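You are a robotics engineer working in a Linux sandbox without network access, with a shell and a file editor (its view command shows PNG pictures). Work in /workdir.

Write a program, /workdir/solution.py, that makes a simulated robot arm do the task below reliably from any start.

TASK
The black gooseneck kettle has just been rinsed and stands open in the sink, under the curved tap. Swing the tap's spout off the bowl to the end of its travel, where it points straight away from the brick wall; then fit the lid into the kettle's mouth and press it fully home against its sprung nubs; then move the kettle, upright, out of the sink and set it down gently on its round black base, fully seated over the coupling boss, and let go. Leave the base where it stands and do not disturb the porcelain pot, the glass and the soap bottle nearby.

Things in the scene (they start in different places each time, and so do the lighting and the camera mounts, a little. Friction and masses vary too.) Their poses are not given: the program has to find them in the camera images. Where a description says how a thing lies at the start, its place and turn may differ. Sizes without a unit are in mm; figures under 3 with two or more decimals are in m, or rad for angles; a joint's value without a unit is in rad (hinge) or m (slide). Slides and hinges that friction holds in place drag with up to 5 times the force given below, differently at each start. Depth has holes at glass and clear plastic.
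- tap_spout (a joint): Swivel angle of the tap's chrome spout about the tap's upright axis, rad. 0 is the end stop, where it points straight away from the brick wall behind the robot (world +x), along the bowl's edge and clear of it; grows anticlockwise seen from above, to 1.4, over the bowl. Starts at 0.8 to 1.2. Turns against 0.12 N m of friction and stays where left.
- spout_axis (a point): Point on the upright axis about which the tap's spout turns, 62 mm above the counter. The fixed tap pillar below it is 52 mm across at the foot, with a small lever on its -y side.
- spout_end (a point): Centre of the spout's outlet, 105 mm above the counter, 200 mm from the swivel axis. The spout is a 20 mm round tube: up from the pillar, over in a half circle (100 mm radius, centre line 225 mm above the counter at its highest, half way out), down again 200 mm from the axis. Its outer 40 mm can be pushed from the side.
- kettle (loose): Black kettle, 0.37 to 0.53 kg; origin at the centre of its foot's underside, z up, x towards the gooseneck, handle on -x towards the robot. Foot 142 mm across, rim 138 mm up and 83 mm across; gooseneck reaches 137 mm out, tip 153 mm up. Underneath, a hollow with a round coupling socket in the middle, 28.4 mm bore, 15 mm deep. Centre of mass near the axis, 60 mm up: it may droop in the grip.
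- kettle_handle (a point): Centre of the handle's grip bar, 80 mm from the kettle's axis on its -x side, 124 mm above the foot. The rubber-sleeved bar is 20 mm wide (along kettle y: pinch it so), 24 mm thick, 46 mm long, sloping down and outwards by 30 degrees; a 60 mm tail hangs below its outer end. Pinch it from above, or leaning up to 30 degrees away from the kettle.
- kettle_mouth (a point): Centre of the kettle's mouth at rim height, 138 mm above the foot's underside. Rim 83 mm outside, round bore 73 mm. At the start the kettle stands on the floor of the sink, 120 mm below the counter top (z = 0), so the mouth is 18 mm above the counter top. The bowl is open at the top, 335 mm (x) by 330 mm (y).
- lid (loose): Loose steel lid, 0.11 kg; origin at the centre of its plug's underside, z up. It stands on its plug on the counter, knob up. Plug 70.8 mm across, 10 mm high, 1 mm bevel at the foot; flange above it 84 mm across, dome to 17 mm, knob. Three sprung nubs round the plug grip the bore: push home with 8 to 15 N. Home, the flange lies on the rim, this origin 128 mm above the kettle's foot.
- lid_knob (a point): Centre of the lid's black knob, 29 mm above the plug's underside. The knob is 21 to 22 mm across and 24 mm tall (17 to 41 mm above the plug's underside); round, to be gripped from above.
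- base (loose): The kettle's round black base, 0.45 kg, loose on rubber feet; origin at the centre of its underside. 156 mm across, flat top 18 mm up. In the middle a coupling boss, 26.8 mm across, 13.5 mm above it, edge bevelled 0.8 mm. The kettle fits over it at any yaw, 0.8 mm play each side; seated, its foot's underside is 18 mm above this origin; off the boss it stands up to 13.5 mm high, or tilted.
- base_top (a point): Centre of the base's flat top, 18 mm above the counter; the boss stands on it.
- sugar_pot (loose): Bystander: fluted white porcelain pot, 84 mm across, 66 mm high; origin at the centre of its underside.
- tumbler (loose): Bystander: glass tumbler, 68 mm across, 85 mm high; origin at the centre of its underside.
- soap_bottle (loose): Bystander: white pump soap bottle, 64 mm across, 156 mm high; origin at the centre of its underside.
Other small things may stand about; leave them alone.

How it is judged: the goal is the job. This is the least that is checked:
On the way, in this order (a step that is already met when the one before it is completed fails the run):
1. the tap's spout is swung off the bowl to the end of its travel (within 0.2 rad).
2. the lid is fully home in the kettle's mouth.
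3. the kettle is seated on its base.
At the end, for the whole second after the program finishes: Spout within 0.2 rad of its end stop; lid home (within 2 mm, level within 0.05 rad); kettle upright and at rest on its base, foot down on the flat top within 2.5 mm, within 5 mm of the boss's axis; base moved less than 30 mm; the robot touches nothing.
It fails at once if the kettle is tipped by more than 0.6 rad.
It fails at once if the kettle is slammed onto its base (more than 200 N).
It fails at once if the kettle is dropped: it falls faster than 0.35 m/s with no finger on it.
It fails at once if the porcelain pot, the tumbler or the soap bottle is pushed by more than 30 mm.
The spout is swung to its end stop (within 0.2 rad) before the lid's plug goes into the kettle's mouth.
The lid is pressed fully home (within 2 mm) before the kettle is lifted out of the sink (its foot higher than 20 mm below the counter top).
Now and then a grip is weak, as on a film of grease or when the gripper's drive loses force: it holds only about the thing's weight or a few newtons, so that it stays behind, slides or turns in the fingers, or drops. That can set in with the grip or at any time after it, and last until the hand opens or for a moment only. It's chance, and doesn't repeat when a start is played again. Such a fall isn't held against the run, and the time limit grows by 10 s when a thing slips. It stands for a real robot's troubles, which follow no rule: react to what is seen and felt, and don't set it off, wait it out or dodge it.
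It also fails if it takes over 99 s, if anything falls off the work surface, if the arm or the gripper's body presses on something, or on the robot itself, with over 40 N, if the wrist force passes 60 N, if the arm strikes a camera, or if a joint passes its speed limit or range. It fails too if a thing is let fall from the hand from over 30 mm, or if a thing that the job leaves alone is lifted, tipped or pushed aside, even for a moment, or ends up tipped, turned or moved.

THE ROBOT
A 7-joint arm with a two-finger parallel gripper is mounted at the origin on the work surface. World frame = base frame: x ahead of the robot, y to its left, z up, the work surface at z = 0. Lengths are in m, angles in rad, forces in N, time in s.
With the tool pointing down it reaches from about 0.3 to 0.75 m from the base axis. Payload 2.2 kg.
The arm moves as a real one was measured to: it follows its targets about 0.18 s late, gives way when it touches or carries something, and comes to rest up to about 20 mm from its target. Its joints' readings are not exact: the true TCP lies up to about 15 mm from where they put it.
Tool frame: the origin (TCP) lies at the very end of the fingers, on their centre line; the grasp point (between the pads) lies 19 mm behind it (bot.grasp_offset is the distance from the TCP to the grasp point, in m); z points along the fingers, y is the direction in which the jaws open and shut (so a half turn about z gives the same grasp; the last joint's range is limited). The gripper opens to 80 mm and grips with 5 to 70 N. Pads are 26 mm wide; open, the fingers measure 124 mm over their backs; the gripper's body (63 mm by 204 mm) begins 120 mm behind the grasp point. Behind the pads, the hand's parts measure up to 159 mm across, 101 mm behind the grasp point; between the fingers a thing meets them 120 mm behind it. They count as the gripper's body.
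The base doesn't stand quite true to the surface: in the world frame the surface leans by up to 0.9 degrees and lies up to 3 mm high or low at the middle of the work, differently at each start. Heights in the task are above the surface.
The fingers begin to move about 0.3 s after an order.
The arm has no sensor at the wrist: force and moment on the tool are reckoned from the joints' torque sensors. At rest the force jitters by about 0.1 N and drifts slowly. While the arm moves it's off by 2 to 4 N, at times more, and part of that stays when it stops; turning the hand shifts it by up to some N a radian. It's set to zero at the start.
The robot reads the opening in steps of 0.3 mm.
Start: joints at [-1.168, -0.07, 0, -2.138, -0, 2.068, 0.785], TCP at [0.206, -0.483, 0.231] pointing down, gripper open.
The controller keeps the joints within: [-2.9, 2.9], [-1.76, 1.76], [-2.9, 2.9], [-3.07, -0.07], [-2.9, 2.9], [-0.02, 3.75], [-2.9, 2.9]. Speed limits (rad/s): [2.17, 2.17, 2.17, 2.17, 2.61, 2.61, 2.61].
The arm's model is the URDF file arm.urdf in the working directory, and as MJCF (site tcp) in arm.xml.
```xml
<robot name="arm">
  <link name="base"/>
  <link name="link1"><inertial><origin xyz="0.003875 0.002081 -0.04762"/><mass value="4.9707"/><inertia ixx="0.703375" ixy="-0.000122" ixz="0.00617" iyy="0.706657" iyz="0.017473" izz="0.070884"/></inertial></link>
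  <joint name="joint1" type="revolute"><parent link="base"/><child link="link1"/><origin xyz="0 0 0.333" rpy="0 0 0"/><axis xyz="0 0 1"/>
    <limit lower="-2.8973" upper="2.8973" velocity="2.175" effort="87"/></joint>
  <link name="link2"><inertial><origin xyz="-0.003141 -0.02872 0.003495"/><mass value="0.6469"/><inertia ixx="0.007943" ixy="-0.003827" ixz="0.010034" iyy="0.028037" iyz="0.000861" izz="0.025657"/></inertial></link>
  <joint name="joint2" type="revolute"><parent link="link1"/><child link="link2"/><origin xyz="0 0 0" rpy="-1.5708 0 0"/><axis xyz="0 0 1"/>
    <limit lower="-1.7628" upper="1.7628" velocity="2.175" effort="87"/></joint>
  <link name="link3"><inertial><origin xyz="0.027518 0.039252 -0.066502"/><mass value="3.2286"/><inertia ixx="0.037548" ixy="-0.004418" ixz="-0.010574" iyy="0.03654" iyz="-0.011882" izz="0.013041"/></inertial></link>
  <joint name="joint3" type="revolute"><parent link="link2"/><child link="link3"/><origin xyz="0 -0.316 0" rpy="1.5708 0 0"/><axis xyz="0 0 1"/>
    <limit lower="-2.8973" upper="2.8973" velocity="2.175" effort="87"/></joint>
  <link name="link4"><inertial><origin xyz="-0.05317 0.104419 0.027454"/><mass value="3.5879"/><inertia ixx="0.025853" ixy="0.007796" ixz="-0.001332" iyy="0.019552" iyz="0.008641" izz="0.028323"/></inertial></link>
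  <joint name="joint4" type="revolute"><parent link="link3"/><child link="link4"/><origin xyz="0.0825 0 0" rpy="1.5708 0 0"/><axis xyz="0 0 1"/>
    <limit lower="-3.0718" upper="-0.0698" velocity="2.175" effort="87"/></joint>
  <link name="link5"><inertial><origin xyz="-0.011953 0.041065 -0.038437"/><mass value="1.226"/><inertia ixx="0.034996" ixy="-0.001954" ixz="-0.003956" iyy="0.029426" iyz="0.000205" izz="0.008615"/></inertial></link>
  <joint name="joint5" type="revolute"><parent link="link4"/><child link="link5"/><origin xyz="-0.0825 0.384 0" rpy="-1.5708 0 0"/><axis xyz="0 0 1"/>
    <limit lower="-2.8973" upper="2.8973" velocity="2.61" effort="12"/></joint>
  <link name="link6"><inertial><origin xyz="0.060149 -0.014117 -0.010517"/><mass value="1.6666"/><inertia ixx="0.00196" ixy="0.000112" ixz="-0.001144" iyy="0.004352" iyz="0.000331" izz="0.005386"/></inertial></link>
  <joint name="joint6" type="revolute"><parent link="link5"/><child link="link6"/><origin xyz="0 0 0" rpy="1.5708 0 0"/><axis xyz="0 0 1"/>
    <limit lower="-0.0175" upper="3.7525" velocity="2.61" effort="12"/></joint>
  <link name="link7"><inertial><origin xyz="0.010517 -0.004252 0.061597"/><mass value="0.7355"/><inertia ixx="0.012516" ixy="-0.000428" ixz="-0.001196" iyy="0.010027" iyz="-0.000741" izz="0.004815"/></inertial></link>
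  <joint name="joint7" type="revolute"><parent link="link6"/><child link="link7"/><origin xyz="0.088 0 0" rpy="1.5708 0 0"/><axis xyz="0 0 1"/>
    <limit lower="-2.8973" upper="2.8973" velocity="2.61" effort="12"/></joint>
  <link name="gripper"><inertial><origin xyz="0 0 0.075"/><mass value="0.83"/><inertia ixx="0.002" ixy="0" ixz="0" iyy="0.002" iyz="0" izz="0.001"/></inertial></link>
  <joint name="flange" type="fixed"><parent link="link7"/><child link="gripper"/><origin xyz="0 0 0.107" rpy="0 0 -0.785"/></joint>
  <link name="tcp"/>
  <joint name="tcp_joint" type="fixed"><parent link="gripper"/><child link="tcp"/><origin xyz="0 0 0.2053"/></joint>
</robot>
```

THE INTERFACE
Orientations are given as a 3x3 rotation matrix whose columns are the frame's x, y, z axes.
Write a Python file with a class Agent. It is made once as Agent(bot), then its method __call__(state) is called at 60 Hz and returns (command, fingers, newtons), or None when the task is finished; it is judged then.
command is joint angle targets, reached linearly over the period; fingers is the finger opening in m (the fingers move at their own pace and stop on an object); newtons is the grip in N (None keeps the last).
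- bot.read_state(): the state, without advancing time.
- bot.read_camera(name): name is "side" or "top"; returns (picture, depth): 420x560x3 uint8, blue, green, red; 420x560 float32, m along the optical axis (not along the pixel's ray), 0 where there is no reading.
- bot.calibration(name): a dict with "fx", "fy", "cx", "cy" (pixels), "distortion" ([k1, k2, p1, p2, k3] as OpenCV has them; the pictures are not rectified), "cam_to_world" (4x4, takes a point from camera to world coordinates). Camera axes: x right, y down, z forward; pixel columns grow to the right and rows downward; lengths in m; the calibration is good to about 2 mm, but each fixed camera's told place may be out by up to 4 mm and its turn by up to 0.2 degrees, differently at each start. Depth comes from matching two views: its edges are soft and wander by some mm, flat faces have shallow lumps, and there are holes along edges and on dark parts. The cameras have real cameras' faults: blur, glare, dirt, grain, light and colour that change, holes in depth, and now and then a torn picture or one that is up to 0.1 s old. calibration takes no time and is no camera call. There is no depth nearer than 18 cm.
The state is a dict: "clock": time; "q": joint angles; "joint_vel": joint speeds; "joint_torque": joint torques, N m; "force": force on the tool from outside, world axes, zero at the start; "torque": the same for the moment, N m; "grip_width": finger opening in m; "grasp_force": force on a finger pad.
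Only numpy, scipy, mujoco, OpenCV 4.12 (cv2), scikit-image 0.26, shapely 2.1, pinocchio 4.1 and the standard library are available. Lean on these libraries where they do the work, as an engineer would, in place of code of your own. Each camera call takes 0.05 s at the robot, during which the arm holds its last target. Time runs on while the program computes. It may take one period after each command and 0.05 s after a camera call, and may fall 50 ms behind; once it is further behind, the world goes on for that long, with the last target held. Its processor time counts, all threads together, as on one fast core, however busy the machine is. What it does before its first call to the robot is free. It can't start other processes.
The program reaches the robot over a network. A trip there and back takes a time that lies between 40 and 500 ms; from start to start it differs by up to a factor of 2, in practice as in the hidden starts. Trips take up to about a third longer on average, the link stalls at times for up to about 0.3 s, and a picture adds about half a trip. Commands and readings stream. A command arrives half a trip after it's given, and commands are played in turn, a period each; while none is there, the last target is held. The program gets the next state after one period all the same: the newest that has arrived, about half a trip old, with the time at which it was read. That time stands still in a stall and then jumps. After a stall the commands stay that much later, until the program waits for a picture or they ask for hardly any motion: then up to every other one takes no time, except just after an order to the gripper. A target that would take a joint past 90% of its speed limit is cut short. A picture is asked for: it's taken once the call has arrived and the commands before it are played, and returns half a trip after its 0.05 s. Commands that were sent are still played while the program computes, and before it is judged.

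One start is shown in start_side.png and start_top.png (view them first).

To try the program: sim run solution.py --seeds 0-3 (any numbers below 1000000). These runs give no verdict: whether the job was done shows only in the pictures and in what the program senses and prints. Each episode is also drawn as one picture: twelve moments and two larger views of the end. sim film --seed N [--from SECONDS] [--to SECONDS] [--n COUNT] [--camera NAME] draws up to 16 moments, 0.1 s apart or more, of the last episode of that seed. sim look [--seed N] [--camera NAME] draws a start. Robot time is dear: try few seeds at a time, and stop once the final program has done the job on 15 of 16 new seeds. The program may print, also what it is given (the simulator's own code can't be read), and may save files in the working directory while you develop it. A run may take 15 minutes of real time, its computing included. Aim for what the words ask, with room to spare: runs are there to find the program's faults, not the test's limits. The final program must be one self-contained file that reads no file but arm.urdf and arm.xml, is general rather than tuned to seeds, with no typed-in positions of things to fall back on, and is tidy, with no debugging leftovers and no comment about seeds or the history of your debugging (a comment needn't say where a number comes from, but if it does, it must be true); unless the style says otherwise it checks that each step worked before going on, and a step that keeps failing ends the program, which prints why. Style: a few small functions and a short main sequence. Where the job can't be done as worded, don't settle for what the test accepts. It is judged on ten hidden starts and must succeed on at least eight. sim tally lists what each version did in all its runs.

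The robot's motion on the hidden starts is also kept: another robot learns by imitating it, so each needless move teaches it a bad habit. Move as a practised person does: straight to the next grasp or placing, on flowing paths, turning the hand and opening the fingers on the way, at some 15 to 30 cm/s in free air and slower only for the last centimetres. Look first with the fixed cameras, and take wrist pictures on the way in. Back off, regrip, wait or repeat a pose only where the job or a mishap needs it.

View /workdir/start_side.png

View /workdir/start_top.png

```bash
cd /workdir; ls -la; cat arm.xml; sim --help; nproc; python -V
```

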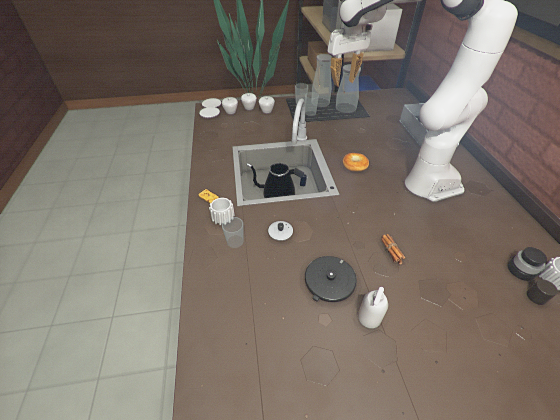

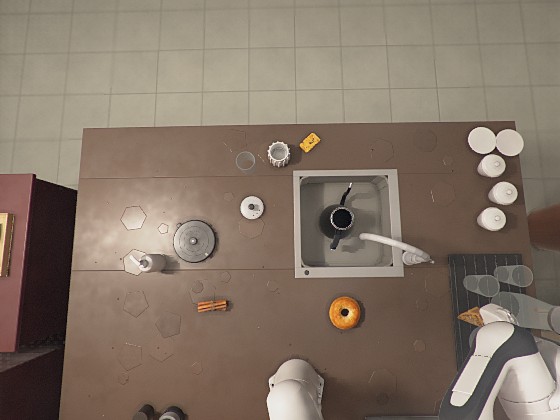

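```text
total 716
drwxr-xr-x  3 agent agent   4096 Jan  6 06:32 .
drwxr-xr-x 23 root  root    4096 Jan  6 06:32 ..
-rw-r--r--  1 agent agent   3568 Jan  1  1970 arm.urdf
-rw-r--r--  1 agent agent   2540 Jan  1  1970 arm.xml
drwxr-xr-x  2 agent agent   4096 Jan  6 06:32 pics
-rw-r--r--  1 agent agent 381164 Jan  1  1970 start_side.png
-rw-r--r--  1 agent agent 325351 Jan  1  1970 start_top.png
<mujoco model="arm">
  <compiler angle="radian" eulerseq="XYZ"/>
  <worldbody>
    <body name="link1" pos="0 0 0.333" euler="0 0 0">
      <joint name="joint1" axis="0 0 1" range="-2.8973 2.8973" armature="0.0347"/>
      <inertial pos="0.003875 0.002081 -0.04762" mass="4.9707" fullinertia="0.703375 0.706657 0.070884 -0.000122 0.00617 0.017473"/>
      <body name="link2" pos="0 0 0" euler="-1.5708 0 0">
        <joint name="joint2" axis="0 0 1" range="-1.7628 1.7628" armature="0.0878"/>
        <inertial pos="-0.003141 -0.02872 0.003495" mass="0.6469" fullinertia="0.007943 0.028037 0.025657 -0.003827 0.010034 0.000861"/>
        <body name="link3" pos="0 -0.316 0" euler="1.5708 0 0">
          <joint name="joint3" axis="0 0 1" range="-2.8973 2.8973" armature="0.0958"/>
          <inertial pos="0.027518 0.039252 -0.066502" mass="3.2286" fullinertia="0.037548 0.03654 0.013041 -0.004418 -0.010574 -0.011882"/>
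          <body name="link4" pos="0.0825 0 0" euler="1.5708 0 0">
            <joint name="joint4" axis="0 0 1" range="-3.0718 -0.0698" armature="0.032"/>
            <inertial pos="-0.05317 0.104419 0.027454" mass="3.5879" fullinertia="0.025853 0.019552 0.028323 0.007796 -0.001332 0.008641"/>
            <body name="link5" pos="-0.0825 0.384 0" euler="-1.5708 0 0">
              <joint name="joint5" axis="0 0 1" range="-2.8973 2.8973" armature="0.0621"/>
              <inertial pos="-0.011953 0.041065 -0.038437" mass="1.226" fullinertia="0.034996 0.029426 0.008615 -0.001954 -0.003956 0.000205"/>
              <body name="link6" pos="0 0 0" euler="1.5708 0 0">
                <joint name="joint6" axis="0 0 1" range="-0.0175 3.7525" armature="0.0664"/>
                <inertial pos="0.060149 -0.014117 -0.010517" mass="1.6666" fullinertia="0.00196 0.004352 0.005386 0.000112 -0.001144 0.000331"/>
                <body name="link7" pos="0.088 0 0" euler="1.5708 0 0">
                  <joint name="joint7" axis="0 0 1" range="-2.8973 2.8973" armature="0.021"/>
                  <inertial pos="0.010517 -0.004252 0.061597" mass="0.7355" fullinertia="0.012516 0.010027 0.004815 -0.000428 -0.001196 -0.000741"/>
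                  <body name="gripper" pos="0 0 0.107" euler="0 0 -0.785">
                    <inertial pos="0 0 0.075" mass="0.83" diaginertia="0.002 0.002 0.001"/>
                    <site name="tcp" pos="0 0 0.2053"/>
                  </body>
                </body>
              </body>
            </body>
          </body>
        </body>
      </body>
    </body>
  </worldbody>
</mujoco>usage: sim [-h] {run,look,film,tally} ...

positional arguments:
  {run,look,film,tally}

options:
  -h, --help            show this help message and exit
4
Python 3.13.15
```

```bash
cd /workdir; sim run --help; sim look --help; sim film --help; sim tally --help; ls pics; sim tally; python -c "
import cv2
for n in ['side','top']:
    a=cv2.imread(f'start_{n}.png'); print(a.shape)
    cv2.imwrite(f'/tmp/{n}_big.png', cv2.resize(a[80:340,150:450],None,fx=4,fy=4,interpolation=cv2.INTER_CUBIC))
"; python -c "import matplotlib; print(matplotlib.__version__)"
```

View /tmp/side_big.png

View /tmp/top_big.png

```text
usage: sim run [-h] [--seeds SEEDS] [--film] program

positional arguments:
  program

options:
  -h, --help     show this help message and exit
  --seeds SEEDS
  --film
usage: sim look [-h] [--seed SEED] [--camera CAMERA]

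options:
  -h, --help       show this help message and exit
  --seed SEED
  --camera CAMERA
usage: sim film [-h] [--seed SEED] [--from START] [--to STOP] [--n N]
                [--camera CAMERA]

options:
  -h, --help       show this help message and exit
  --seed SEED
  --from START
  --to STOP
  --n N
  --camera CAMERA
usage: sim tally [-h] [program]

positional arguments:
  program

options:
  -h, --help  show this help message and exit
no runs yet
(420, 560, 3)
(420, 560, 3)
Traceback (most recent call last):
  File "<string>", line 1, in <module>
    import matplotlib; print(matplotlib.__version__)
    ^^^^^^^^^^^^^^^^^
ModuleNotFoundError: No module named 'matplotlib'
```

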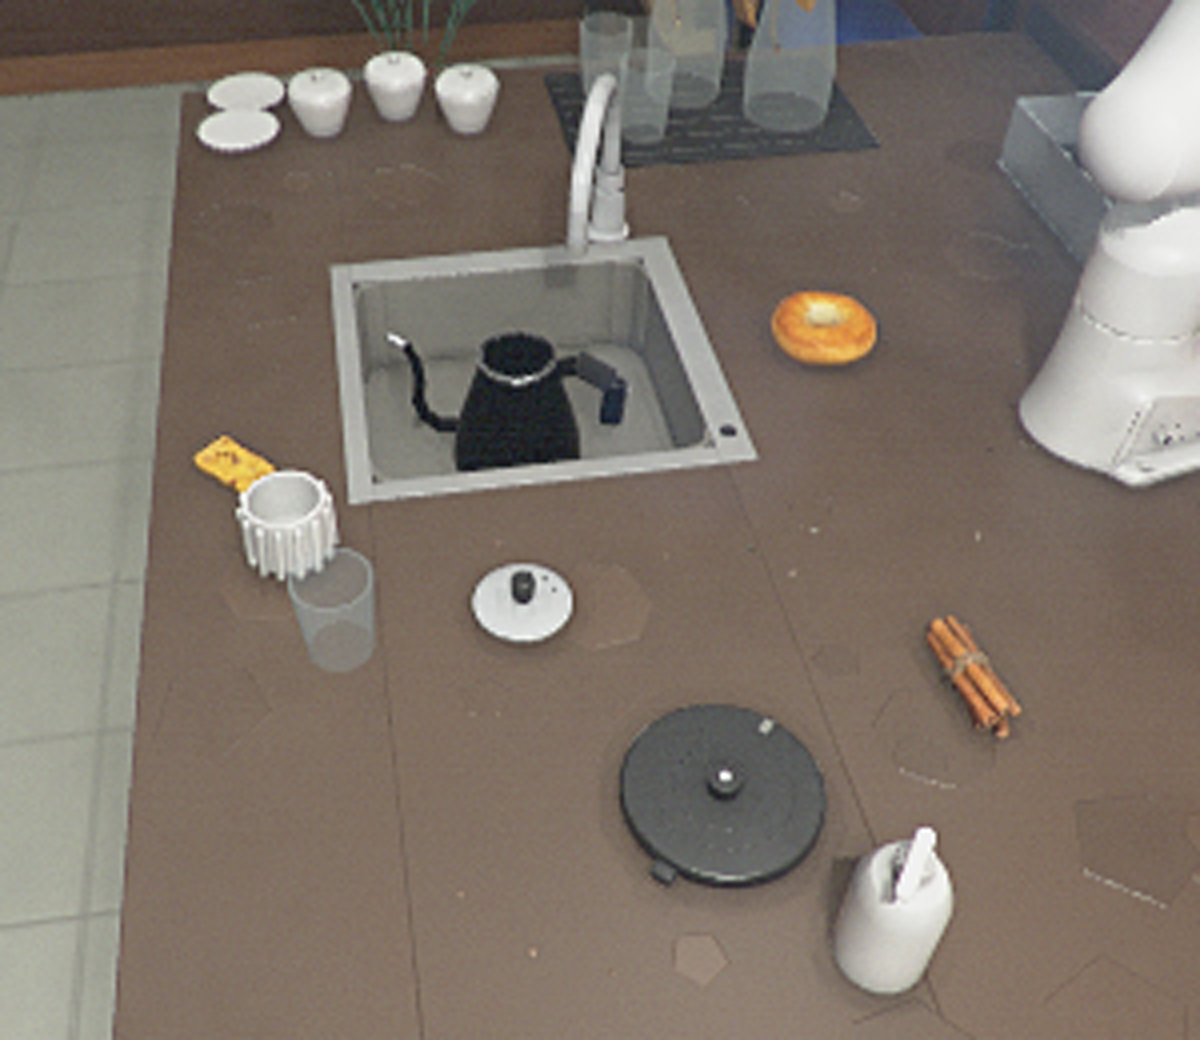

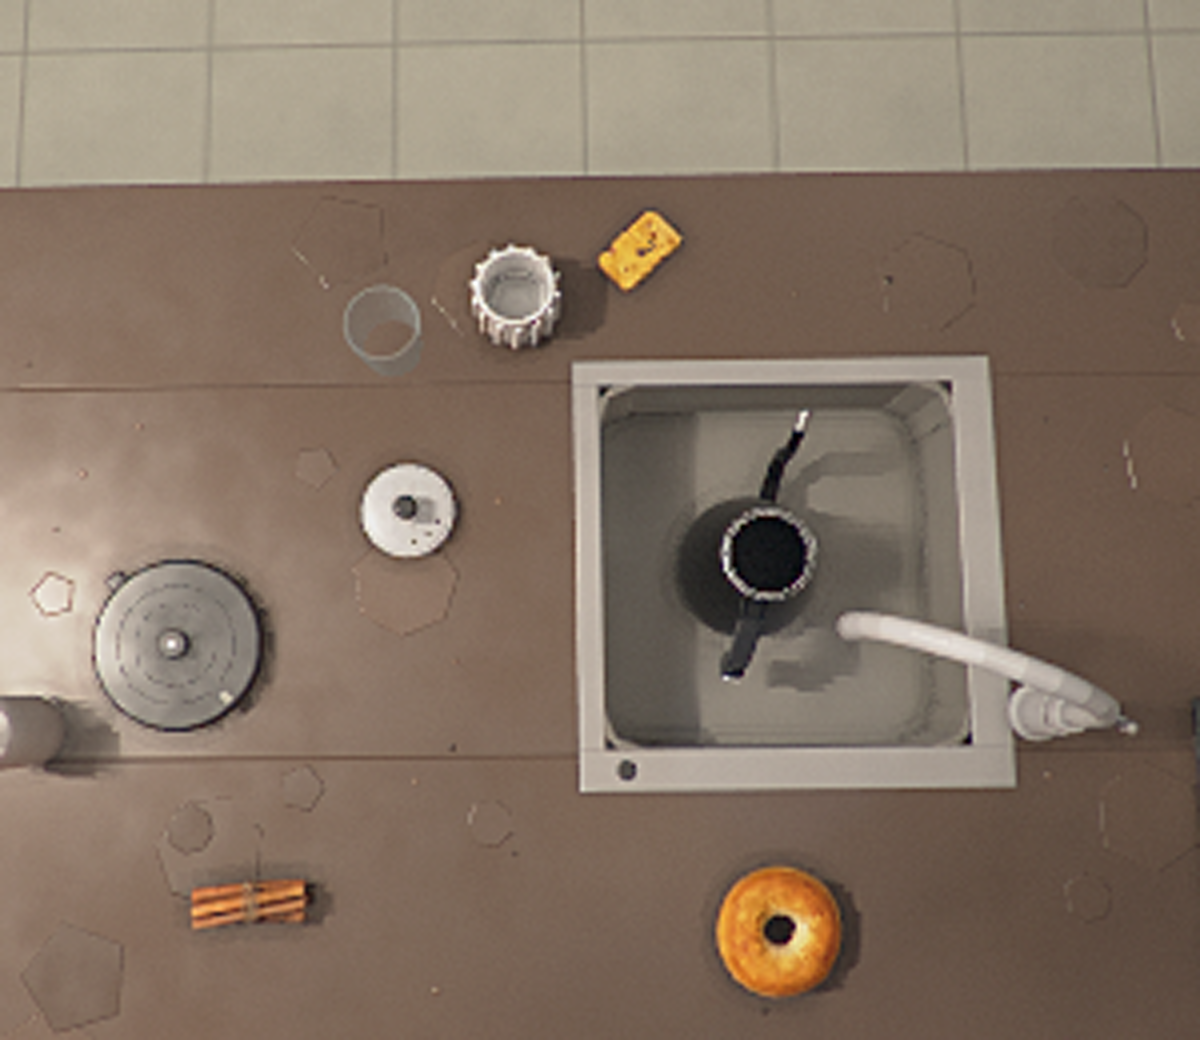

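```bash
mkdir -p /workdir/dev/data; cd /workdir; cat > dev/grab.py <<'E'
import numpy as np, pickle, time, os
class Agent:
    def __init__(s,bot):
        s.bot=bot
    def __call__(s,state):
        b=s.bot; d={'state':state,'cal':{n:b.calibration(n) for n in('side','top')},'side':[],'top':[]}
        for i in range(3):
            for n in('side','top'):
                d[n].append(b.read_camera(n))
                print(n,b.read_state()['clock'])
        print(state, b.grasp_offset, [x for x in dir(b) if x[0]!='_'])
        pickle.dump(d,open(f'dev/data/g_{time.time():.3f}_{os.getpid()}.pkl','wb'))
        return None
E
time sim run dev/grab.py --seeds 0-1; ls dev/data pics
```

```text
seed 0: ran (2.45 s)
  peaks (forces smoothed over 0.04 s; joint_speed as a share of its limit): {'wrist_N': 0.08, 'joint_speed': 0.0}
  printed:
    side 0.15
    top 0.3417
    side 0.5333
    top 0.7333
    side 0.925
    top 1.1
    {'clock': 0.0, 'q': array([-1.16800760e+00, -7.06442397e-02,  1.49252541e-05, -2.14119115e+00,
           -1.29374478e-07,  2.06801377e+00,  7.85014761e-01]), 'joint_vel': array([-0.00113535, -0.00052129, -0.00129639, -0.00041841,  0.00023978,
            0.00176874,  0.0002591 ]), 'joint_torque': array([ -0.12245534, -27.833772  ,  -0.14734464,  23.08062778,
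             0.56613559,   2.52434379,   0.10057181]), 'force': array([0., 0., 0.]), 'torque': array([-0.0033972 , -0.00219743, -0.00510993]), 'grasp_force': 0.0, 'grip_width': 0.080605} 0.0189 ['MotionError', 'calibration', 'grasp_offset', 'read_camera', 'read_state']
seed 1: ran (2.33 s)
  peaks (forces smoothed over 0.04 s; joint_speed as a share of its limit): {'wrist_N': 0.06, 'joint_speed': 0.0}
  printed:
    side 0.1333
    top 0.3
    side 0.475
    top 0.65
    side 0.8167
    top 0.9917
    {'clock': 0.0, 'q': array([-1.16799838e+00, -7.06339282e-02,  1.76405790e-06, -2.14120029e+00,
            2.67499837e-06,  2.06803760e+00,  7.84996152e-01]), 'joint_vel': array([-0.00081833,  0.00021327,  0.00108358,  0.00099717,  0.00045397,
            0.00090425,  0.00069542]), 'joint_torque': array([  0.30075027, -27.89170039,   0.31099943,  23.09970069,
             0.60799127,   2.52961873,   0.09897872]), 'force': array([0., 0., 0.]), 'torque': array([ 0.00504253, -0.01153707,  0.00341336]), 'grasp_force': 0.0, 'grip_width': 0.080605} 0.0189 ['MotionError', 'calibration', 'grasp_offset', 'read_camera', 'read_state']
2 run
dev/data:
g_1799217199.773_975.pkl
g_1799217199.964_976.pkl

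pics:

real	0m26.329s
user	0m0.043s
sys	0m0.004s
```

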